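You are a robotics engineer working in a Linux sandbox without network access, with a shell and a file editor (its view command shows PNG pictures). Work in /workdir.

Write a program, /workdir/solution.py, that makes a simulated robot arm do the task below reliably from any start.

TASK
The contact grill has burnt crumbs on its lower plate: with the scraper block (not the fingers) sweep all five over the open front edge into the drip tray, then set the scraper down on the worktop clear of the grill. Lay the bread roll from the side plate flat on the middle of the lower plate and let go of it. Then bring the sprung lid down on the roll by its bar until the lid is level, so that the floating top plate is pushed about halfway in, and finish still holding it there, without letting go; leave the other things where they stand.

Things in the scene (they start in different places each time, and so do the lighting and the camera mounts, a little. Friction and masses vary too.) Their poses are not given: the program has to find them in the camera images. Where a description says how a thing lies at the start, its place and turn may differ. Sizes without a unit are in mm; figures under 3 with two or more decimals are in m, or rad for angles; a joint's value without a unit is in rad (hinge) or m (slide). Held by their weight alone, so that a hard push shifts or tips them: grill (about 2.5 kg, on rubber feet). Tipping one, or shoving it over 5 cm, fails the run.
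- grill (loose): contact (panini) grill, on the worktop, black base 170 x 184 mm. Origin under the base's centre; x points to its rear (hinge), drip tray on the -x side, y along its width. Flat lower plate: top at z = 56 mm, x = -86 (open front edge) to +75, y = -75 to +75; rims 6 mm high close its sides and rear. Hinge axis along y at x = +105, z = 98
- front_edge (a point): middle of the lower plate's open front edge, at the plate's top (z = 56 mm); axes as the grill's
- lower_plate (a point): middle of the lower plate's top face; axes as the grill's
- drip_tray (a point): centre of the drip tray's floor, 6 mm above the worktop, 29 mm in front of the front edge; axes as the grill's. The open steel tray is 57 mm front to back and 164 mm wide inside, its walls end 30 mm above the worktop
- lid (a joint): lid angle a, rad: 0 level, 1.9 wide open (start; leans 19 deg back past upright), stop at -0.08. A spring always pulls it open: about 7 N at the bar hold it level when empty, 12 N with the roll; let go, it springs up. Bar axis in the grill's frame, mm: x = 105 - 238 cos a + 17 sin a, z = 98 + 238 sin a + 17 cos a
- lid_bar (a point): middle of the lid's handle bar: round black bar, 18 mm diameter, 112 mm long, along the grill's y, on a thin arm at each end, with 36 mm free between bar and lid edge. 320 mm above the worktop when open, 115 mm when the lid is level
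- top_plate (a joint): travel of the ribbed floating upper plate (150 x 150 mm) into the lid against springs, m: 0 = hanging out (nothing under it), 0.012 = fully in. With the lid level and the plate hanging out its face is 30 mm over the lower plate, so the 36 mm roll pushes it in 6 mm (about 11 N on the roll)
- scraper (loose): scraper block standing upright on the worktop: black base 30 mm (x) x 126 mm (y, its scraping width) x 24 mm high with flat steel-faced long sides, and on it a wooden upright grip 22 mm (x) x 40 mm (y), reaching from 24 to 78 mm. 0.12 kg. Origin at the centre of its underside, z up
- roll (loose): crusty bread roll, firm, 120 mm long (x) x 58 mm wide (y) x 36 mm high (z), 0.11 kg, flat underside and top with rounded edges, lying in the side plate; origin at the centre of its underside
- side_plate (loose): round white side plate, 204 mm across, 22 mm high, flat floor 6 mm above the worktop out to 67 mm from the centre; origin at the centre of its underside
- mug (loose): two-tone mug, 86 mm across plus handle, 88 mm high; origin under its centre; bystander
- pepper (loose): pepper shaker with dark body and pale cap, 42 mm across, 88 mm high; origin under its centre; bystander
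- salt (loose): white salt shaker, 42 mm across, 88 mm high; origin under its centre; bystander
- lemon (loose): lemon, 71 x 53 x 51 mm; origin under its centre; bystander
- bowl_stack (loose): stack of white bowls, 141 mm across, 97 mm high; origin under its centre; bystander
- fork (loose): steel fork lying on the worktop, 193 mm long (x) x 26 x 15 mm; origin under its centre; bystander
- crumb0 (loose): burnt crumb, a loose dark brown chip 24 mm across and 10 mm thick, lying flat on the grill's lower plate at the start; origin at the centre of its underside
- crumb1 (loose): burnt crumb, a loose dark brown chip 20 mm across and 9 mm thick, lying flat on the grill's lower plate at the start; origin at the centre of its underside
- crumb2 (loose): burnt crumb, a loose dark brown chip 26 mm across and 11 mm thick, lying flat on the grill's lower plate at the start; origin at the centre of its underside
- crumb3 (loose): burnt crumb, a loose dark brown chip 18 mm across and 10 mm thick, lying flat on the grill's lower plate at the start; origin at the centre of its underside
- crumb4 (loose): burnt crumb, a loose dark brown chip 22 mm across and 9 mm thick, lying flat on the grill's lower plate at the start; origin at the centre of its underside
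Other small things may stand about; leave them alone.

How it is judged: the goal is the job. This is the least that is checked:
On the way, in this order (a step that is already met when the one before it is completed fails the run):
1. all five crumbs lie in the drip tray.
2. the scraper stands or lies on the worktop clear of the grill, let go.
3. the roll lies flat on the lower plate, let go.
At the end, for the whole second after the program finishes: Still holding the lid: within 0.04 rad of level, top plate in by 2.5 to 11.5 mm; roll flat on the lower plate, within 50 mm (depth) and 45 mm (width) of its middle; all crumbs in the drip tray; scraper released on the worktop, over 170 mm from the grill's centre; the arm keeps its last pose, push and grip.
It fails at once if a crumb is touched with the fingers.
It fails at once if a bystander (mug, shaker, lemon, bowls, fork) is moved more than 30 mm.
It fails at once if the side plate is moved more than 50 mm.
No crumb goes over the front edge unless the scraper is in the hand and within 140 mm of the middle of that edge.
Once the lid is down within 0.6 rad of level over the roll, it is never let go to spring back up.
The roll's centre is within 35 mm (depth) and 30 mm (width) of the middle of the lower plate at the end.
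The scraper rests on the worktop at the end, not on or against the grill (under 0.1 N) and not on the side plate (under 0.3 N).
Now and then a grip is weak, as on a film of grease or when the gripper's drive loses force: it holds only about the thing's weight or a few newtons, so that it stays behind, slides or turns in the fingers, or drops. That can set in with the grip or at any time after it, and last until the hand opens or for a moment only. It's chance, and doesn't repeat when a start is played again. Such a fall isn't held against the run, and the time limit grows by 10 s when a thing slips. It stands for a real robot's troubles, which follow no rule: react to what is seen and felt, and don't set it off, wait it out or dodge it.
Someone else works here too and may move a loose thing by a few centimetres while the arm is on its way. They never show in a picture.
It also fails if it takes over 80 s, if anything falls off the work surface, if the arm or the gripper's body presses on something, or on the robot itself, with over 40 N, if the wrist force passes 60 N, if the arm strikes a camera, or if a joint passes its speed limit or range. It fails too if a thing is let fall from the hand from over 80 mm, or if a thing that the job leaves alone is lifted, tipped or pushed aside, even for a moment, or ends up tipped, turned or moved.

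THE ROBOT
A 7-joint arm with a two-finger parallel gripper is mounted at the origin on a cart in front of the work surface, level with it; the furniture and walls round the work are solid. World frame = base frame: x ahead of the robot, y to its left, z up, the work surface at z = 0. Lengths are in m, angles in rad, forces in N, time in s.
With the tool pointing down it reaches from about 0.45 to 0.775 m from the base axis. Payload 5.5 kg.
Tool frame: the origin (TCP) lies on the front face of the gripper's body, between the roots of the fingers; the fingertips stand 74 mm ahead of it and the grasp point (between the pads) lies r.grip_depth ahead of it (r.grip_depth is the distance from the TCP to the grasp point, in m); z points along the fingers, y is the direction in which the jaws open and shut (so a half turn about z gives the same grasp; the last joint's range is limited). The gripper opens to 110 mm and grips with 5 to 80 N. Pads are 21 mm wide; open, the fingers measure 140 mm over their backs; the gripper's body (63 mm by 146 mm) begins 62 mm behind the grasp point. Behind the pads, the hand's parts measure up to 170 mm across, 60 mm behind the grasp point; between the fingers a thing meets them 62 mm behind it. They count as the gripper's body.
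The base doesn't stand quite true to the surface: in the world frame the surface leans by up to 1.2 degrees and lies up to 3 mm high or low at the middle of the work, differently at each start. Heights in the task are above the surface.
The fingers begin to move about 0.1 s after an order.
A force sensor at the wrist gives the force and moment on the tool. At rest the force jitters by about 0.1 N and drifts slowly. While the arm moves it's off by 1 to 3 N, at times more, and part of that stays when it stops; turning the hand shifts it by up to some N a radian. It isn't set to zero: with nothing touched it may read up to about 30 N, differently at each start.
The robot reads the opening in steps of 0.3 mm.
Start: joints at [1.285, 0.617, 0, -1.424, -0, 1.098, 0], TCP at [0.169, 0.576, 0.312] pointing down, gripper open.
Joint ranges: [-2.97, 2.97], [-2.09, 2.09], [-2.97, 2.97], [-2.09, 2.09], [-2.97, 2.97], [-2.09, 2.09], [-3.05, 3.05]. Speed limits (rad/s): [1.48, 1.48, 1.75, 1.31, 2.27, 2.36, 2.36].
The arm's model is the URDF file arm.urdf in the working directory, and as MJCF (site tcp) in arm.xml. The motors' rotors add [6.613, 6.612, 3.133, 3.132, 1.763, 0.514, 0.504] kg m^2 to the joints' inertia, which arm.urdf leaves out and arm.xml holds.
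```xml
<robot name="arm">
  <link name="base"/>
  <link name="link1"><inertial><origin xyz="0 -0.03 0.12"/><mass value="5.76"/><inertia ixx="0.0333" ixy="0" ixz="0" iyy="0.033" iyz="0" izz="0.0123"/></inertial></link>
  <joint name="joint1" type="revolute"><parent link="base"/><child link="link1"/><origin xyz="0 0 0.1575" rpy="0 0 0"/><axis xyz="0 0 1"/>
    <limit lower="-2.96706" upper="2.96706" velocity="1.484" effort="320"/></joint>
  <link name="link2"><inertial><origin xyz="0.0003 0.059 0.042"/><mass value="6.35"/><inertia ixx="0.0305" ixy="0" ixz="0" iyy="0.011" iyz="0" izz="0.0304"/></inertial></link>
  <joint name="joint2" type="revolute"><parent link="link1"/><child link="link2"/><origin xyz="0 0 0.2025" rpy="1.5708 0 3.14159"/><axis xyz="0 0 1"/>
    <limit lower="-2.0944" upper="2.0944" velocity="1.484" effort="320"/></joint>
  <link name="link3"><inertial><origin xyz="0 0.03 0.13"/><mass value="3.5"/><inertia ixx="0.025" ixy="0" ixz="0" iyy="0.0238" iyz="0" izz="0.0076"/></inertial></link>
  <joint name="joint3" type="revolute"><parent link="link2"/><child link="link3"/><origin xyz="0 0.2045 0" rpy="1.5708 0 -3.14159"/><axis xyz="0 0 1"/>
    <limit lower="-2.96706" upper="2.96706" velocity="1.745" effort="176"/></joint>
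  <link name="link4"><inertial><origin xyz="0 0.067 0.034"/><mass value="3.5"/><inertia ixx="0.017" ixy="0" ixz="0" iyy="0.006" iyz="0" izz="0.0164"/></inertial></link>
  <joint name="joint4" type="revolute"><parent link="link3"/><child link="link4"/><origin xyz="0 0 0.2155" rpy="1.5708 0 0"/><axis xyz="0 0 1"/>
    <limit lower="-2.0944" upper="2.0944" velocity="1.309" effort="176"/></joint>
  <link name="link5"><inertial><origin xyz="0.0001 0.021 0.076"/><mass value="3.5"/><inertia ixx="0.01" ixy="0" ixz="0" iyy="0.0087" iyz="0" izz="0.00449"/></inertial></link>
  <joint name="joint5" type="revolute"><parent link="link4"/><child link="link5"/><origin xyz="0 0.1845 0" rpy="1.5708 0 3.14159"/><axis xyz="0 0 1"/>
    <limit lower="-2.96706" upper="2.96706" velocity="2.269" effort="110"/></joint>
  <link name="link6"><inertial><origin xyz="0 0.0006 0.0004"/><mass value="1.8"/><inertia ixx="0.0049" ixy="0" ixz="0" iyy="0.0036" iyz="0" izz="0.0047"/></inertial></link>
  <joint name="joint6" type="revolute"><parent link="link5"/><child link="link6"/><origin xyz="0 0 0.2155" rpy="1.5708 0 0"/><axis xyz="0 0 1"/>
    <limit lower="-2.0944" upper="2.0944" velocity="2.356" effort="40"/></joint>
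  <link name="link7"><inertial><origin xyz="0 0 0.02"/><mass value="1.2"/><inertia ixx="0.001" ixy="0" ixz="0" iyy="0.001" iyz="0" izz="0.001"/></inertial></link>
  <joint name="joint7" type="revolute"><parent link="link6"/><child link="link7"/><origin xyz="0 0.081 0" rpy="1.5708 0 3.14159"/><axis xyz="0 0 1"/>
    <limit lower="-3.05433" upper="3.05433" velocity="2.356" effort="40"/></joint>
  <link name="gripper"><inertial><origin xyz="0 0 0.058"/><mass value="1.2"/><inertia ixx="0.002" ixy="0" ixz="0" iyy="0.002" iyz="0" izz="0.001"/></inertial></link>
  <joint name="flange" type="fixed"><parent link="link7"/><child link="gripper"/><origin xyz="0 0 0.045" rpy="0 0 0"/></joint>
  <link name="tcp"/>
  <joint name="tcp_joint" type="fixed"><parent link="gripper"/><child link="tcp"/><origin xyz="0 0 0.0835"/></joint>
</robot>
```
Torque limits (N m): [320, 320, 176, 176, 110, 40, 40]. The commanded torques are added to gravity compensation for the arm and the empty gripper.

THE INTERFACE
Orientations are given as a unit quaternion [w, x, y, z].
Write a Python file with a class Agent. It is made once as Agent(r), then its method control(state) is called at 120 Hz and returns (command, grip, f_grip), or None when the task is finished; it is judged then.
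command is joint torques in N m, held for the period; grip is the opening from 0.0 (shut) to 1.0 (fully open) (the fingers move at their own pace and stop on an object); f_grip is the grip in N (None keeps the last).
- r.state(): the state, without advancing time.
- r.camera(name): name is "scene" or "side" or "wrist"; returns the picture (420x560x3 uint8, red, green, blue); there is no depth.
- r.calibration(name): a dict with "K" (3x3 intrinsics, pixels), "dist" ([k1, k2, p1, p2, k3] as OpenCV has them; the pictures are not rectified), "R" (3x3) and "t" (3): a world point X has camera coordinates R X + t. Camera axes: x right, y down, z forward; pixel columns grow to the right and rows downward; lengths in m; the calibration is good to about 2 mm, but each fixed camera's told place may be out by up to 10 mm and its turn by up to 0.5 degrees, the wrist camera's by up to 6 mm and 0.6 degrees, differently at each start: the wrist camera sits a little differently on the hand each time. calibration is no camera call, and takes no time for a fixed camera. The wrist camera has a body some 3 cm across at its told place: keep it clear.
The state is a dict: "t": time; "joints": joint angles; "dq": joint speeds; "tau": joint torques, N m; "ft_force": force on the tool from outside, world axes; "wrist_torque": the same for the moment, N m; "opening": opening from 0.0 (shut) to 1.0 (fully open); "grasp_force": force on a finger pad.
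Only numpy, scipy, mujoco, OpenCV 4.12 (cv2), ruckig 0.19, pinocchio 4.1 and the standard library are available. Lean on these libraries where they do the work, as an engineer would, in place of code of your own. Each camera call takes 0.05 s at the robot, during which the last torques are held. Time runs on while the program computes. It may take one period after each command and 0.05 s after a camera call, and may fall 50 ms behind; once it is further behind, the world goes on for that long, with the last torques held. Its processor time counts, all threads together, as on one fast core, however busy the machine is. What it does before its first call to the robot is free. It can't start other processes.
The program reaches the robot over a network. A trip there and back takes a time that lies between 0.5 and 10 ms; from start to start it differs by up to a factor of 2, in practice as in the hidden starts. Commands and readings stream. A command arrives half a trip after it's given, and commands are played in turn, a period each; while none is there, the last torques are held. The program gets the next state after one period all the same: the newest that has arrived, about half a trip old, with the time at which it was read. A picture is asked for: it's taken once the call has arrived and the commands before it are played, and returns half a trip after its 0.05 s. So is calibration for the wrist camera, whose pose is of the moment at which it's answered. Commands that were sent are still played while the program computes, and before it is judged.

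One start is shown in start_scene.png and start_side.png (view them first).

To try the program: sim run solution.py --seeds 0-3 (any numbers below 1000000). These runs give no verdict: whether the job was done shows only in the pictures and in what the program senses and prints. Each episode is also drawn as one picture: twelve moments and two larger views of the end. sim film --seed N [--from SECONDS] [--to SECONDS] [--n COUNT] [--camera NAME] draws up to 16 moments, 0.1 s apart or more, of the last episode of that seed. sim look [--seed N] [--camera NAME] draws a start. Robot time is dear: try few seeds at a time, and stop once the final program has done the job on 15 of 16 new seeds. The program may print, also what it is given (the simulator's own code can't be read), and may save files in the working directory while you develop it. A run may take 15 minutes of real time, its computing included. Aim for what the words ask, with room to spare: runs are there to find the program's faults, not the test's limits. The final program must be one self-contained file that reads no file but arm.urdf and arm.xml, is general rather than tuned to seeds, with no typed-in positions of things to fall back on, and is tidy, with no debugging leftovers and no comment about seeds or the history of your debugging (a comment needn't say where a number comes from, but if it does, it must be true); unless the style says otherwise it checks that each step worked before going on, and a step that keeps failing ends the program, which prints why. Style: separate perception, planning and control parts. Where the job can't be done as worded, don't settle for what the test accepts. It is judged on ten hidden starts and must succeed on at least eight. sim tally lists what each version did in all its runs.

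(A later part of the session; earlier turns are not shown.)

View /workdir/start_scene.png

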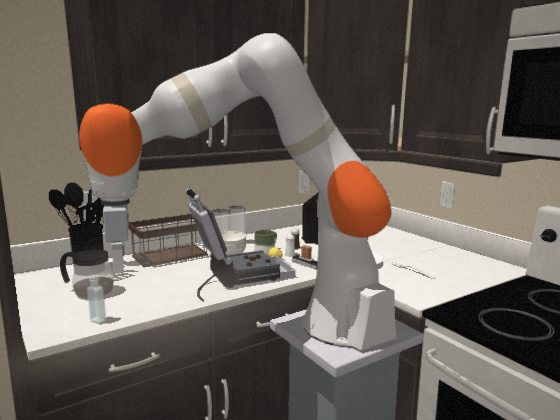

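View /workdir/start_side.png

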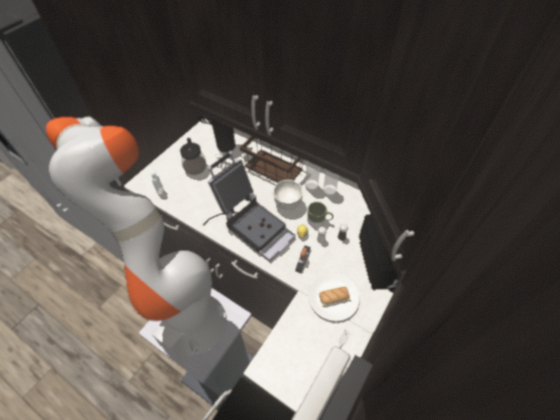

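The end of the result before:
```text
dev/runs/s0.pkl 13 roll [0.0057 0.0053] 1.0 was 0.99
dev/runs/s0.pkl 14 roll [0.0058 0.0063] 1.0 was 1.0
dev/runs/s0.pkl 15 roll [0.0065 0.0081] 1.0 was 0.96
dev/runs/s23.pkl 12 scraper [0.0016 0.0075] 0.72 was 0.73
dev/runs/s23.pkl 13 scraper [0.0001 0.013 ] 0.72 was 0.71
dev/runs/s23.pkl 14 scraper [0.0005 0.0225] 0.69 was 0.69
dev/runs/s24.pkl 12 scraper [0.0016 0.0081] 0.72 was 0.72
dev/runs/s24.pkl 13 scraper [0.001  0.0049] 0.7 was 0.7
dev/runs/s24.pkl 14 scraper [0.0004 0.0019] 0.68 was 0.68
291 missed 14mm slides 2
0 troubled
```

```bash
cd /workdir; sim run solution.py --seeds 2000-2015 | tee dev/final2.txt | sed 's/peaks.*limit)//' | grep -v -e printed -e 'found the grill, with 5' -e drawn; python - <<'E'
import re,cv2,numpy as np
fs=re.findall(r'picture: (\S+)',open('dev/final2.txt').read());ims=[]
for f in fs:
    i=cv2.resize(cv2.imread(f)[675:],(960,360),interpolation=cv2.INTER_AREA);i=(255*(i/255)**.7).astype('u1');cv2.putText(i,f[-8:-4],(490,50),0,.8,(0,255,0),2);ims.append(i)
for k,n in((0,'m'),(8,'m2')): cv2.imwrite(f'dev/{n}.png',np.vstack([np.hstack(ims[j:j+2]) for j in range(k,k+8,2)]))
E
```

View /workdir/dev/m.png

View /workdir/dev/m2.png

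```text
seed 2000: ran (40.86 s, 0.17 s of it while the program computed)
  : {'wrist_N': 17.26, 'joint_speed': 0.65}; upsets: ['scraper was moved 18 mm at 4.9 s']
    [  4.5 s] found the grill, with 3 crumbs
    [ 20.6 s] the plate is clear, 5 crumbs show in the tray and the scraper is put away
    [ 31.6 s] the roll lies 2 mm from the plate's middle
    [ 39.6 s] holding the lid -0.004 rad from level with 18 N
seed 2001: ran (42.52 s, 0.08 s of it while the program computed)
  : {'wrist_N': 15.77, 'joint_speed': 0.65}
    [ 21.6 s] the plate is clear, 5 crumbs show in the tray and the scraper is put away
    [ 33.1 s] the roll lies 3 mm from the plate's middle
    [ 41.2 s] holding the lid -0.004 rad from level with 15 N
seed 2002: ran (42.43 s, 0.07 s of it while the program computed)
  : {'wrist_N': 15.51, 'joint_speed': 0.65}
    [ 20.9 s] the plate is clear, 5 crumbs show in the tray and the scraper is put away
    [ 32.7 s] the roll lies 3 mm from the plate's middle
    [ 41.1 s] holding the lid -0.006 rad from level with 15 N
seed 2003: ran (40.88 s, 0.12 s of it while the program computed)
  : {'wrist_N': 13.84, 'joint_speed': 0.65}
    [ 20.8 s] the plate is clear, 5 crumbs show in the tray and the scraper is put away
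    [ 31.7 s] the roll lies 3 mm from the plate's middle
    [ 39.6 s] holding the lid -0.004 rad from level with 15 N
seed 2004: ran (40.2 s, 0.12 s of it while the program computed)
  : {'wrist_N': 15.5, 'joint_speed': 0.65}; upsets: ['scraper was moved 35 mm at 5.0 s']
    [ 19.9 s] the plate is clear, 5 crumbs show in the tray and the scraper is put away
    [ 31.0 s] the roll lies 2 mm from the plate's middle
    [ 38.9 s] holding the lid -0.004 rad from level with 15 N
seed 2005: ran (42.73 s, 0.16 s of it while the program computed)
  : {'wrist_N': 16.22, 'joint_speed': 0.65}; upsets: ['scraper was moved 27 mm at 4.9 s']
    [ 21.6 s] the plate is clear, 5 crumbs show in the tray and the scraper is put away
    [ 33.5 s] the roll lies 2 mm from the plate's middle
    [ 41.4 s] holding the lid -0.001 rad from level with 16 N
seed 2006: ran (40.77 s, 0.1 s of it while the program computed)
  : {'wrist_N': 14.58, 'joint_speed': 0.65}; upsets: ['scraper was moved 24 mm at 5.4 s']
    [ 20.9 s] the plate is clear, 5 crumbs show in the tray and the scraper is put away
    [ 31.6 s] the roll lies 3 mm from the plate's middle
    [ 39.5 s] holding the lid -0.002 rad from level with 14 N
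seed 2007: ran (40.57 s, 0.06 s of it while the program computed)
  : {'wrist_N': 16.87, 'joint_speed': 0.65}; upsets: ['scraper was moved 34 mm at 4.5 s']
    [ 20.2 s] the plate is clear, 5 crumbs show in the tray and the scraper is put away
    [ 31.1 s] the roll lies 3 mm from the plate's middle
    [ 39.3 s] holding the lid -0.004 rad from level with 17 N
seed 2008: ran (42.48 s, 0.09 s of it while the program computed)
  : {'wrist_N': 15.49, 'joint_speed': 0.65}
    [ 21.4 s] the plate is clear, 5 crumbs show in the tray and the scraper is put away
    [ 33.0 s] the roll lies 2 mm from the plate's middle
    [ 41.2 s] holding the lid -0.001 rad from level with 15 N
seed 2009: ran (41.87 s, 0.14 s of it while the program computed)
  : {'wrist_N': 14.23, 'joint_speed': 0.65}; upsets: ['scraper was moved 31 mm at 4.7 s']
    [ 20.3 s] the plate is clear, 5 crumbs show in the tray and the scraper is put away
    [ 31.5 s] the roll lies 4 mm from the plate's middle
    [ 40.6 s] holding the lid -0.002 rad from level with 12 N
seed 2010: ran (40.78 s, 0.07 s of it while the program computed)
  : {'wrist_N': 16.35, 'joint_speed': 0.65}
    [  4.4 s] found the grill, with 4 crumbs
    [ 20.1 s] the plate is clear, 5 crumbs show in the tray and the scraper is put away
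    [ 31.6 s] the roll lies 2 mm from the plate's middle
    [ 39.5 s] holding the lid -0.001 rad from level with 17 N
seed 2011: ran (55.14 s, 0.07 s of it while the program computed)
  : {'wrist_N': 13.58, 'joint_speed': 0.65}; upsets: ['scraper was moved 30 mm at 5.0 s']
    [  8.8 s] clean_plate: the grip on the scraper went weak
    [ 15.8 s] clean_plate: the grip on the scraper went weak
    [ 34.2 s] the plate is clear, 5 crumbs show in the tray and the scraper is put away
    [ 45.7 s] the roll lies 3 mm from the plate's middle
    [ 53.8 s] holding the lid -0.006 rad from level with 13 N
seed 2012: ran (41.44 s, 0.09 s of it while the program computed)
  : {'wrist_N': 16.86, 'joint_speed': 0.65}
    [ 20.7 s] the plate is clear, 5 crumbs show in the tray and the scraper is put away
    [ 32.0 s] the roll lies 3 mm from the plate's middle
    [ 40.1 s] holding the lid -0.004 rad from level with 17 N
seed 2013: ran (40.03 s, 0.08 s of it while the program computed)
  : {'wrist_N': 17.28, 'joint_speed': 0.65}; upsets: ['scraper was moved 24 mm at 5.0 s']
    [ 20.1 s] the plate is clear, 5 crumbs show in the tray and the scraper is put away
    [ 30.9 s] the roll lies 4 mm from the plate's middle
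    [ 38.7 s] holding the lid -0.006 rad from level with 17 N
seed 2014: ran (41.43 s, 0.07 s of it while the program computed)
  : {'wrist_N': 16.26, 'joint_speed': 0.65}; upsets: ['scraper was moved 28 mm at 4.6 s']
    [ 20.8 s] the plate is clear, 5 crumbs show in the tray and the scraper is put away
    [ 32.1 s] the roll lies 2 mm from the plate's middle
    [ 40.1 s] holding the lid -0.001 rad from level with 16 N
seed 2015: ran (41.78 s, 0.11 s of it while the program computed)
  : {'wrist_N': 16.64, 'joint_speed': 0.65}; upsets: ['scraper was moved 31 mm at 4.8 s']
    [ 21.2 s] the plate is clear, 4 crumbs show in the tray and the scraper is put away
    [ 32.3 s] the roll lies 3 mm from the plate's middle
    [ 40.5 s] holding the lid -0.002 rad from level with 18 N
16 run
```

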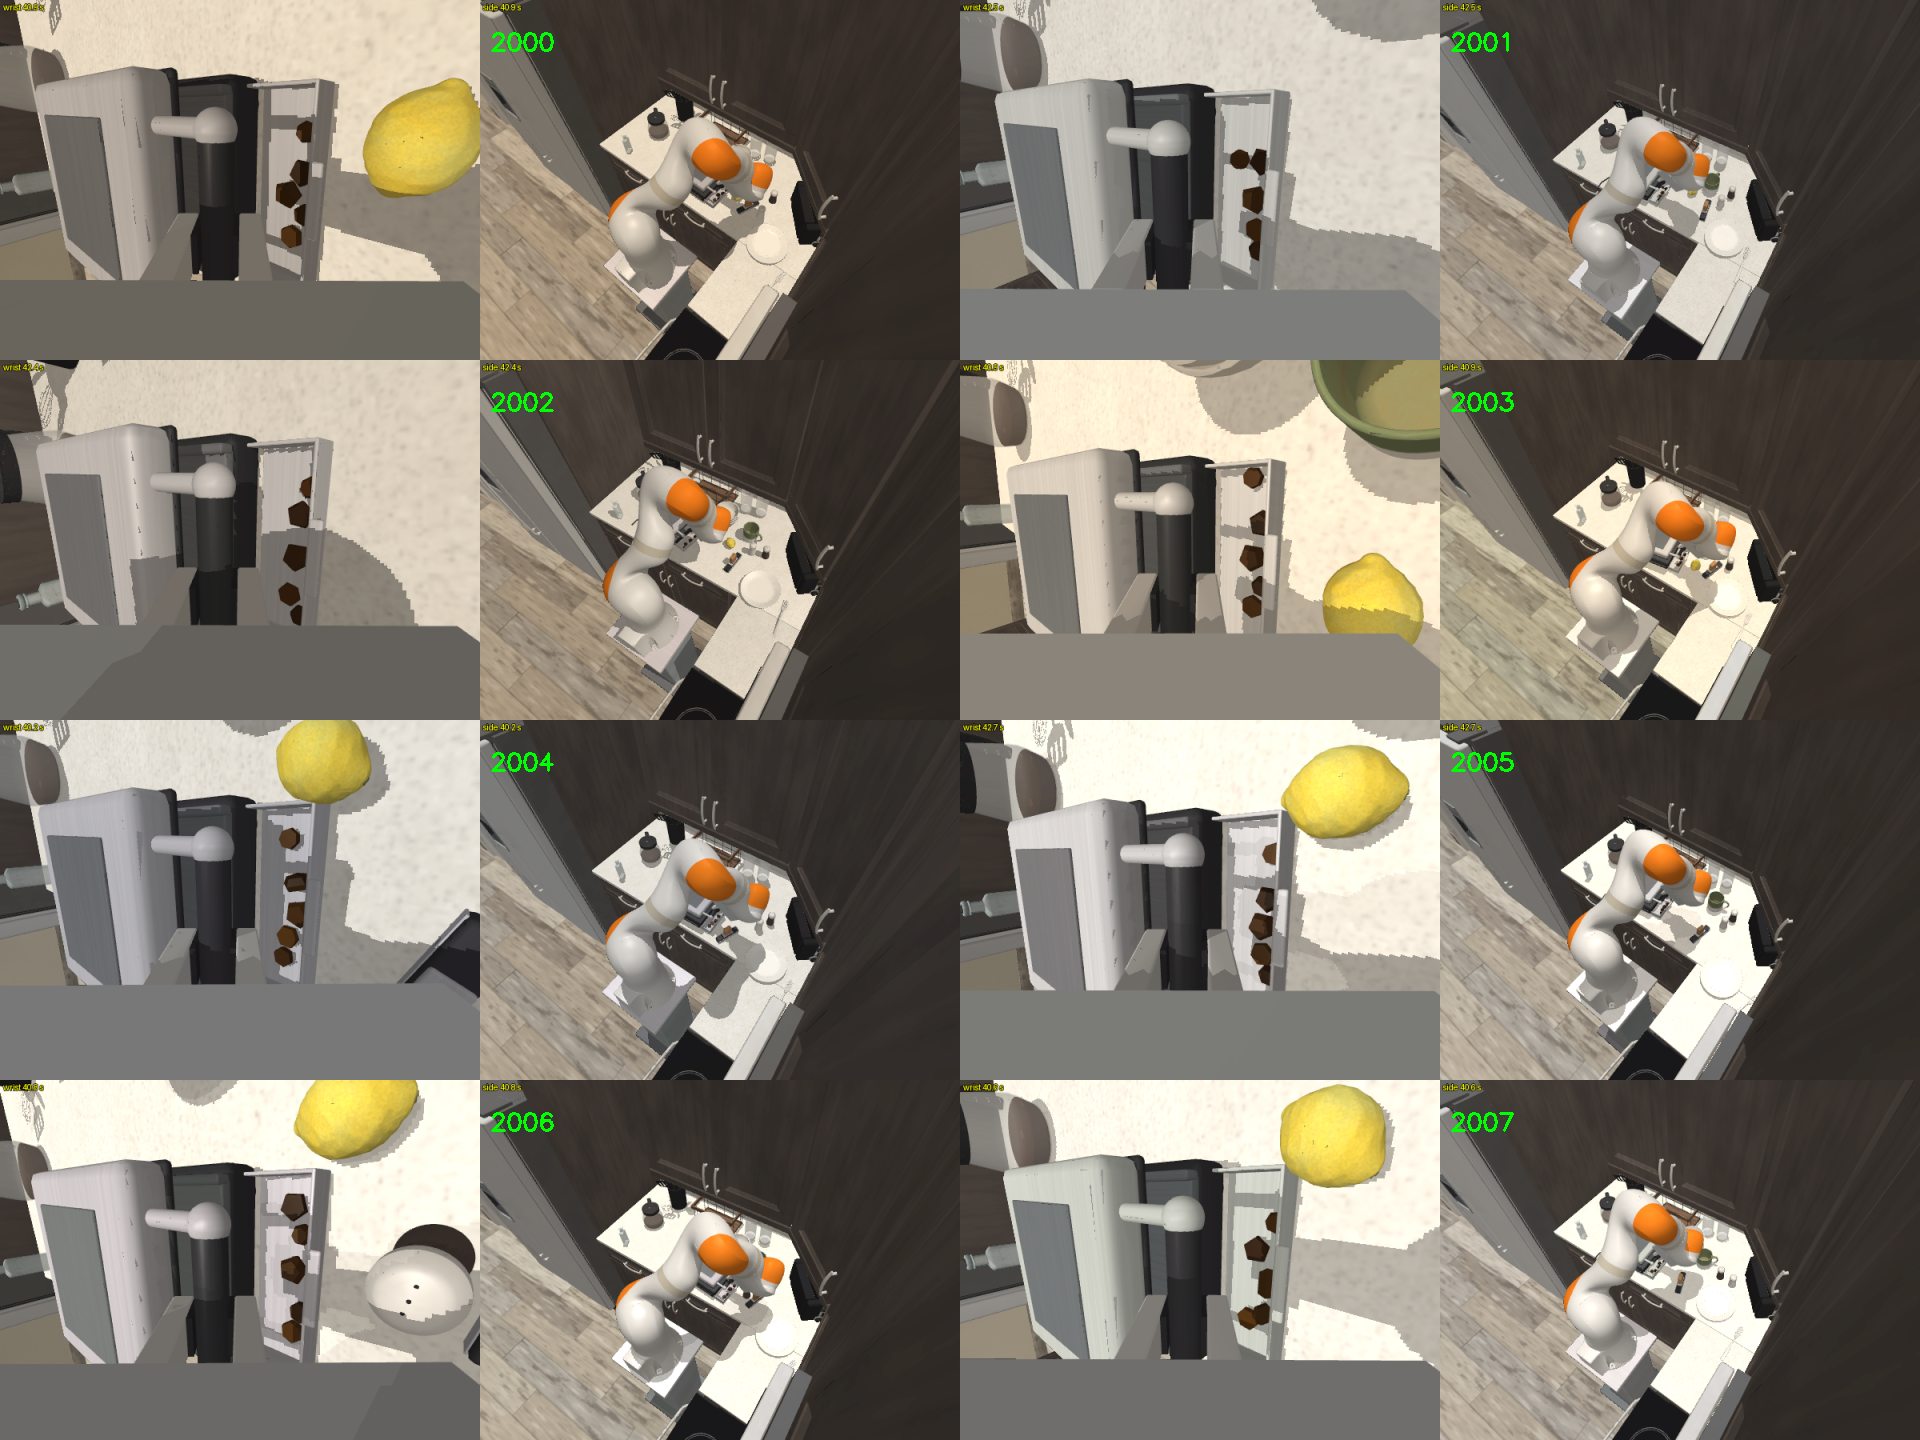

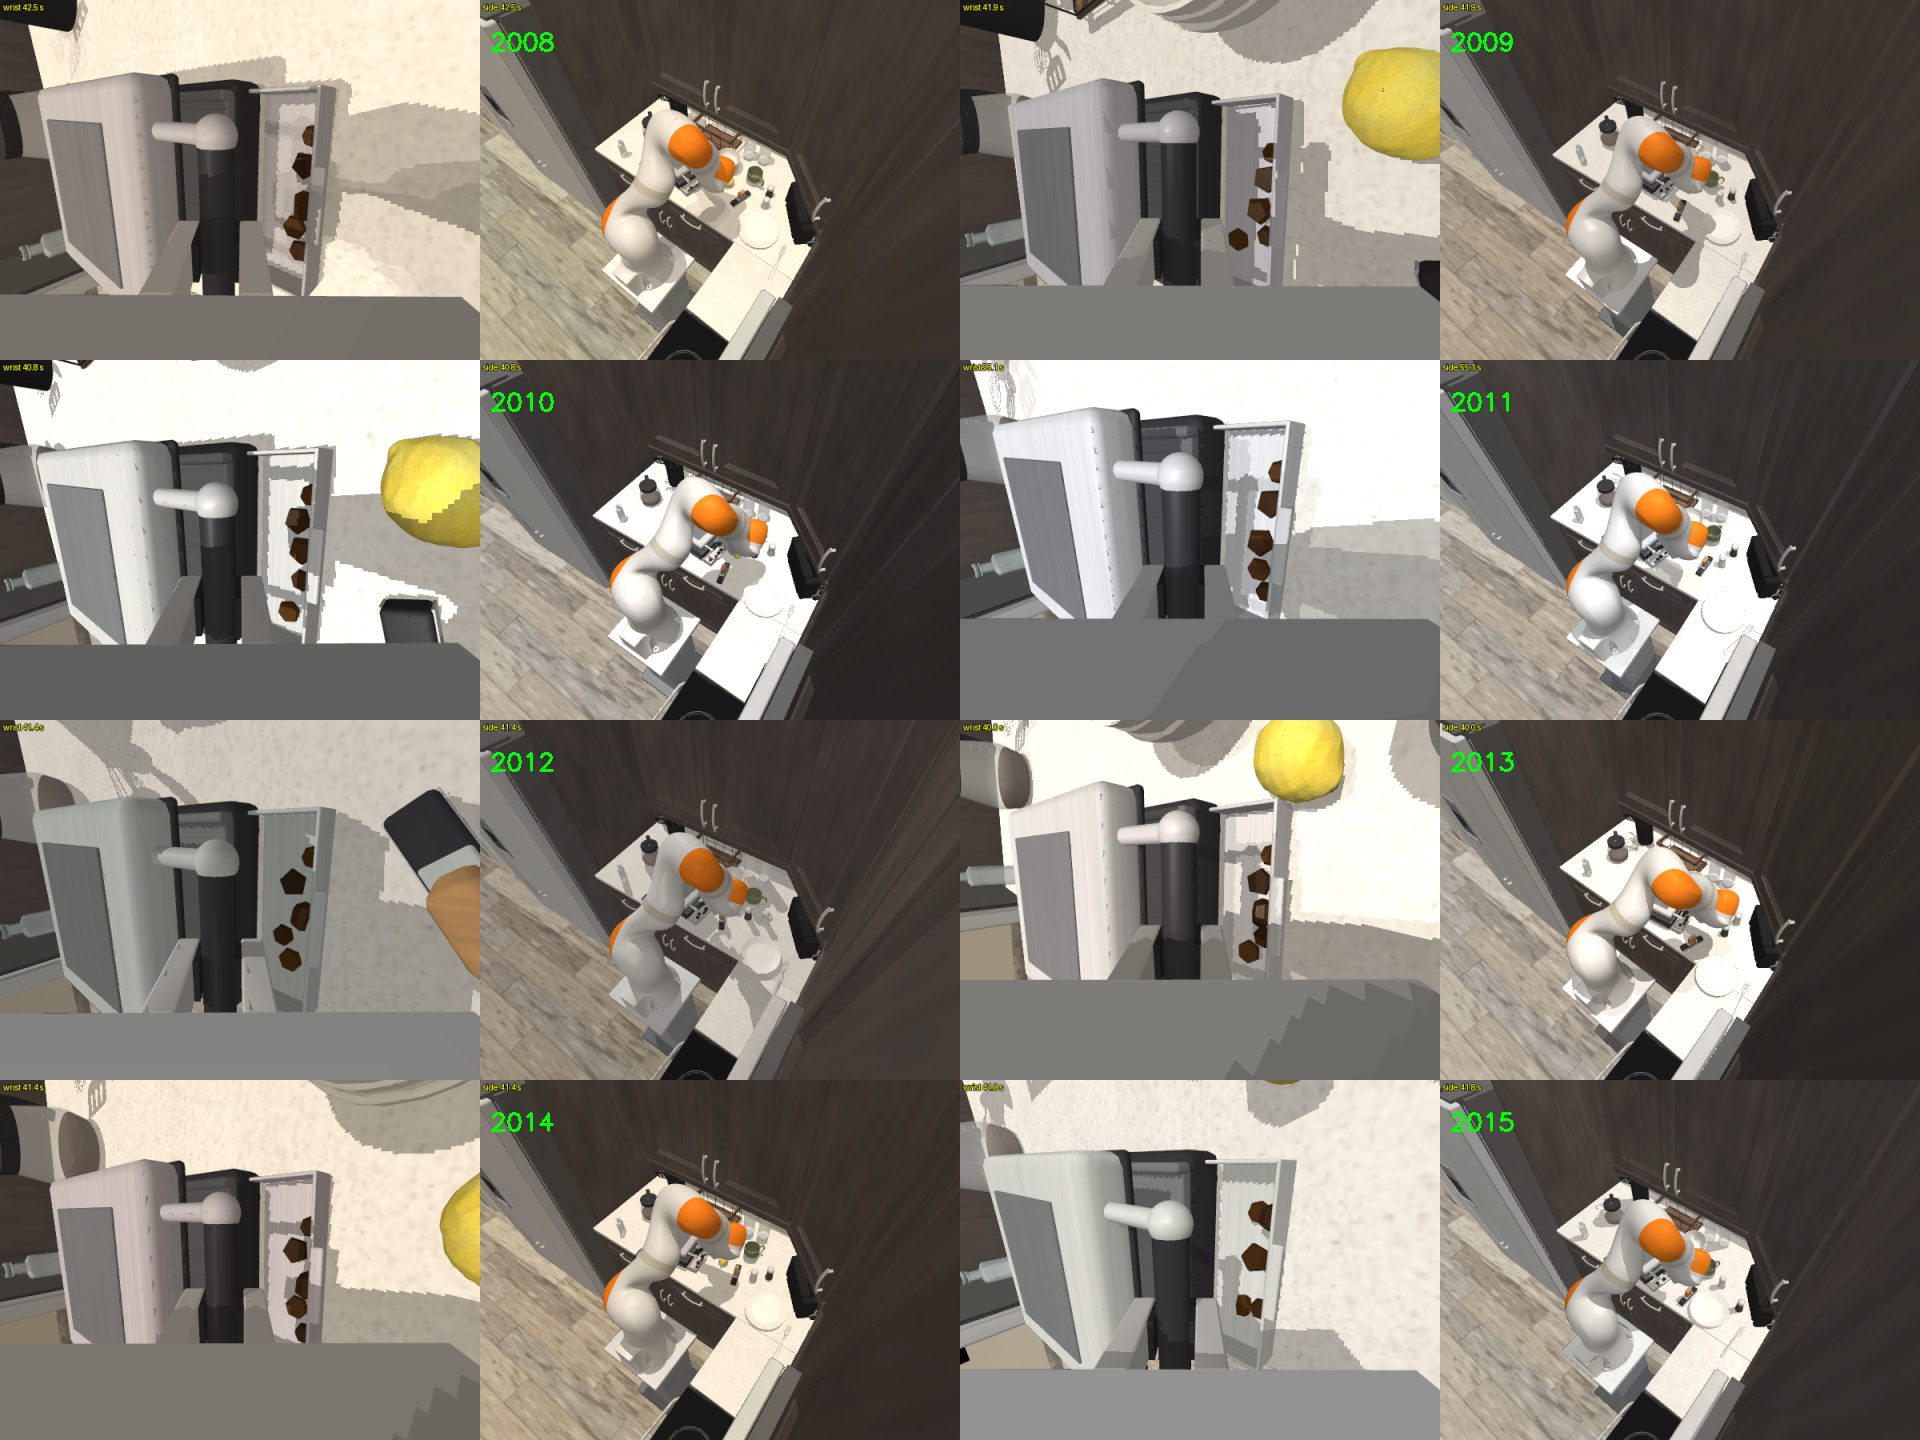

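```bash
cd /workdir; a=$(sim film --seed 2015 --from 14.6 --to 15.9 --n 4 --camera wrist | cut -d' ' -f2); b=$(sim film --seed 2006 --from 38.0 --to 40.6 --n 8 --camera wrist| cut -d' ' -f2); python -c "
import cv2,numpy as np
I=[cv2.imread(f) for f in('$a','$b')];I=[cv2.resize(i,(1800,i.shape[0]*1800//i.shape[1]),interpolation=cv2.INTER_CUBIC) for i in I];cv2.imwrite('dev/m.png',(255*(np.vstack(I)/255)**.7).astype('u1'))"; sim tally | tail -22; grep -n -i -E 'seed|debug|pickle|open\(' solution.py
```

View /workdir/dev/m.png

```text
versions 1-6: 6 runs
version 7, dev/logged.py: 3 runs, on seeds 0-2; peak wrist force 23 N, highest fall 30 mm, largest shift of a thing to be left alone 0 mm
version 8, dev/logged.py: 4 runs, on seeds 1-4; peak wrist force 17 N, highest fall 27 mm, largest shift of a thing to be left alone 1 mm
version 9, dev/logged.py: 6 runs, on seeds 3-8; peak wrist force 17 N, highest fall 28 mm, largest shift of a thing to be left alone 1 mm
version 10, dev/logged.py: 2 runs, on seeds 2-3; peak wrist force 40 N, highest fall 0 mm, largest shift of a thing to be left alone 0 mm
version 11, dev/logged.py: 4 runs, on seeds 10-13; peak wrist force 16 N, highest fall 68 mm, largest shift of a thing to be left alone 1 mm
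version 12, dev/logged.py: 1 runs, on seeds 20; peak wrist force 15 N, highest fall 26 mm, largest shift of a thing to be left alone 1 mm
version 13, dev/logged.py: 3 runs, on seeds 23-25; peak wrist force 18 N, highest fall 43 mm, largest shift of a thing to be left alone 1 mm
version 14, dev/logged.py: 8 runs, on seeds 30-37; peak wrist force 18 N, highest fall 29 mm, largest shift of a thing to be left alone 1 mm
version 15, dev/logged.py: 2 runs, on seeds 33,36; peak wrist force 23 N, highest fall 26 mm, largest shift of a thing to be left alone 0 mm
version 16, solution.py: 8 runs, on seeds 1000-1007; peak wrist force 18 N, highest fall 28 mm, largest shift of a thing to be left alone 1 mm
version 17, dev/logged.py: 2 runs, on seeds 1000-1001; peak wrist force 8 N, highest fall 30 mm, largest shift of a thing to be left alone 1 mm
version 18, solution.py as it stands: 16 runs, on seeds 2000-2015; peak wrist force 17 N, highest fall 29 mm, largest shift of a thing to be left alone 1 mm
```

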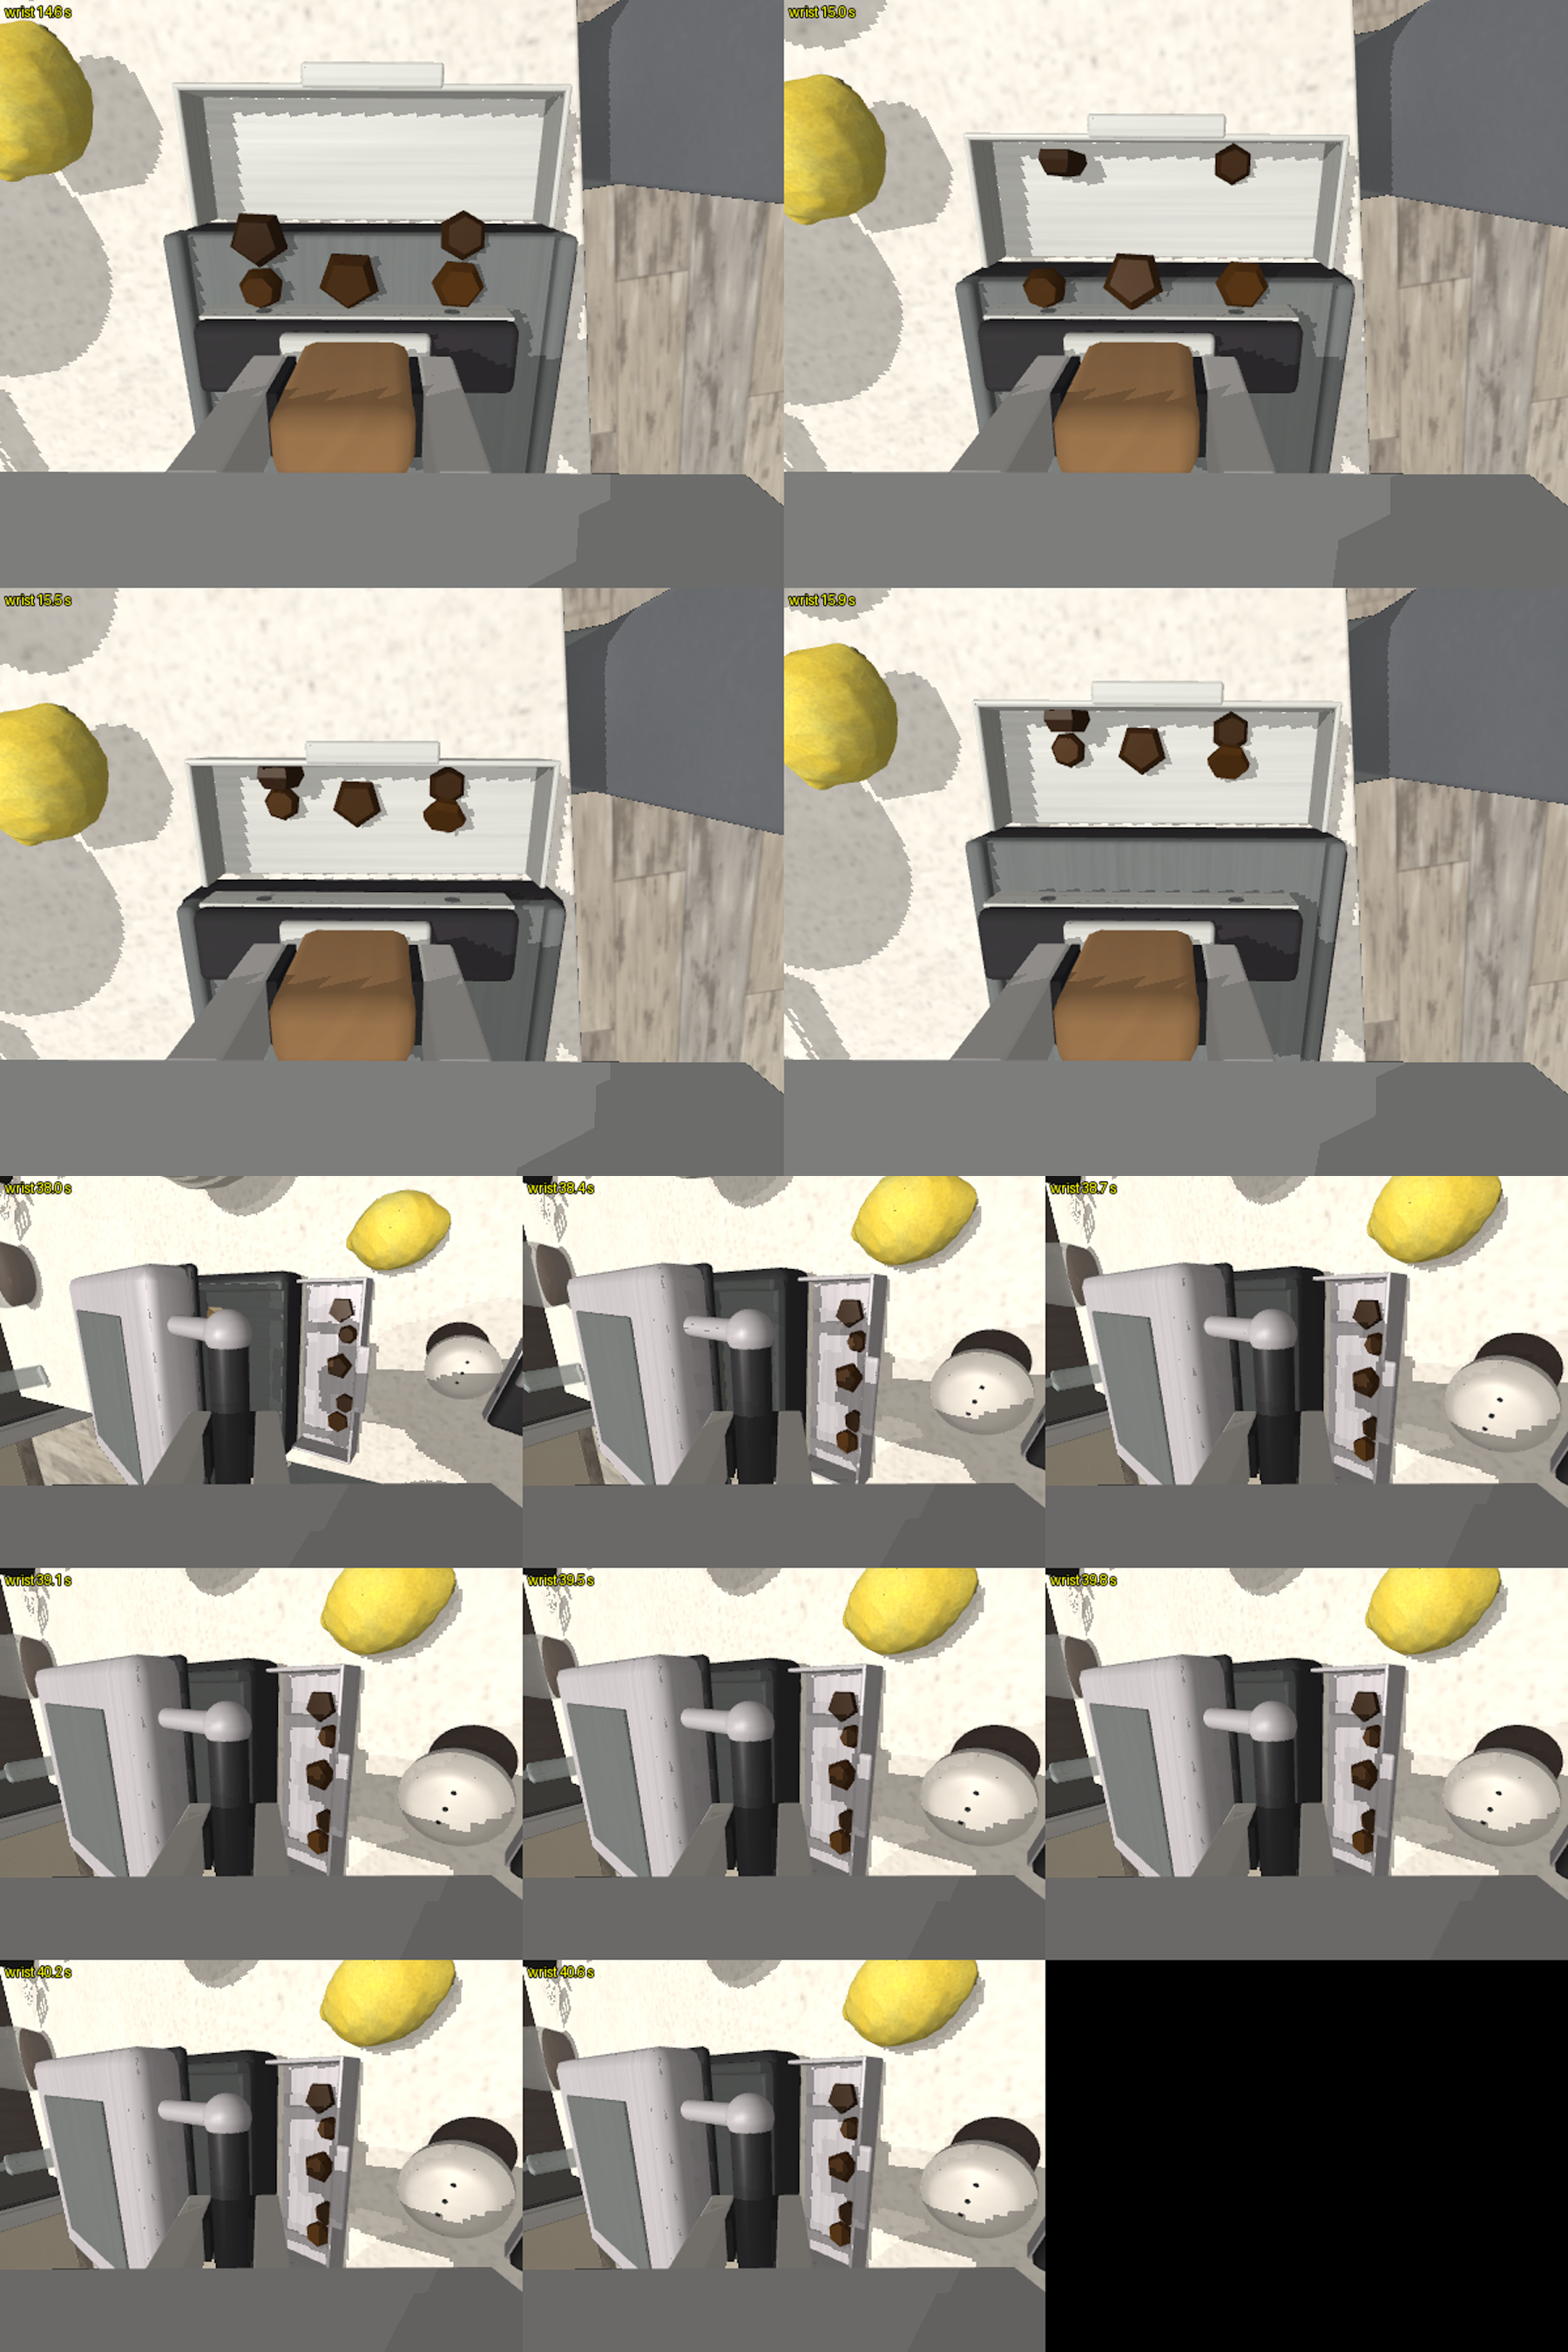

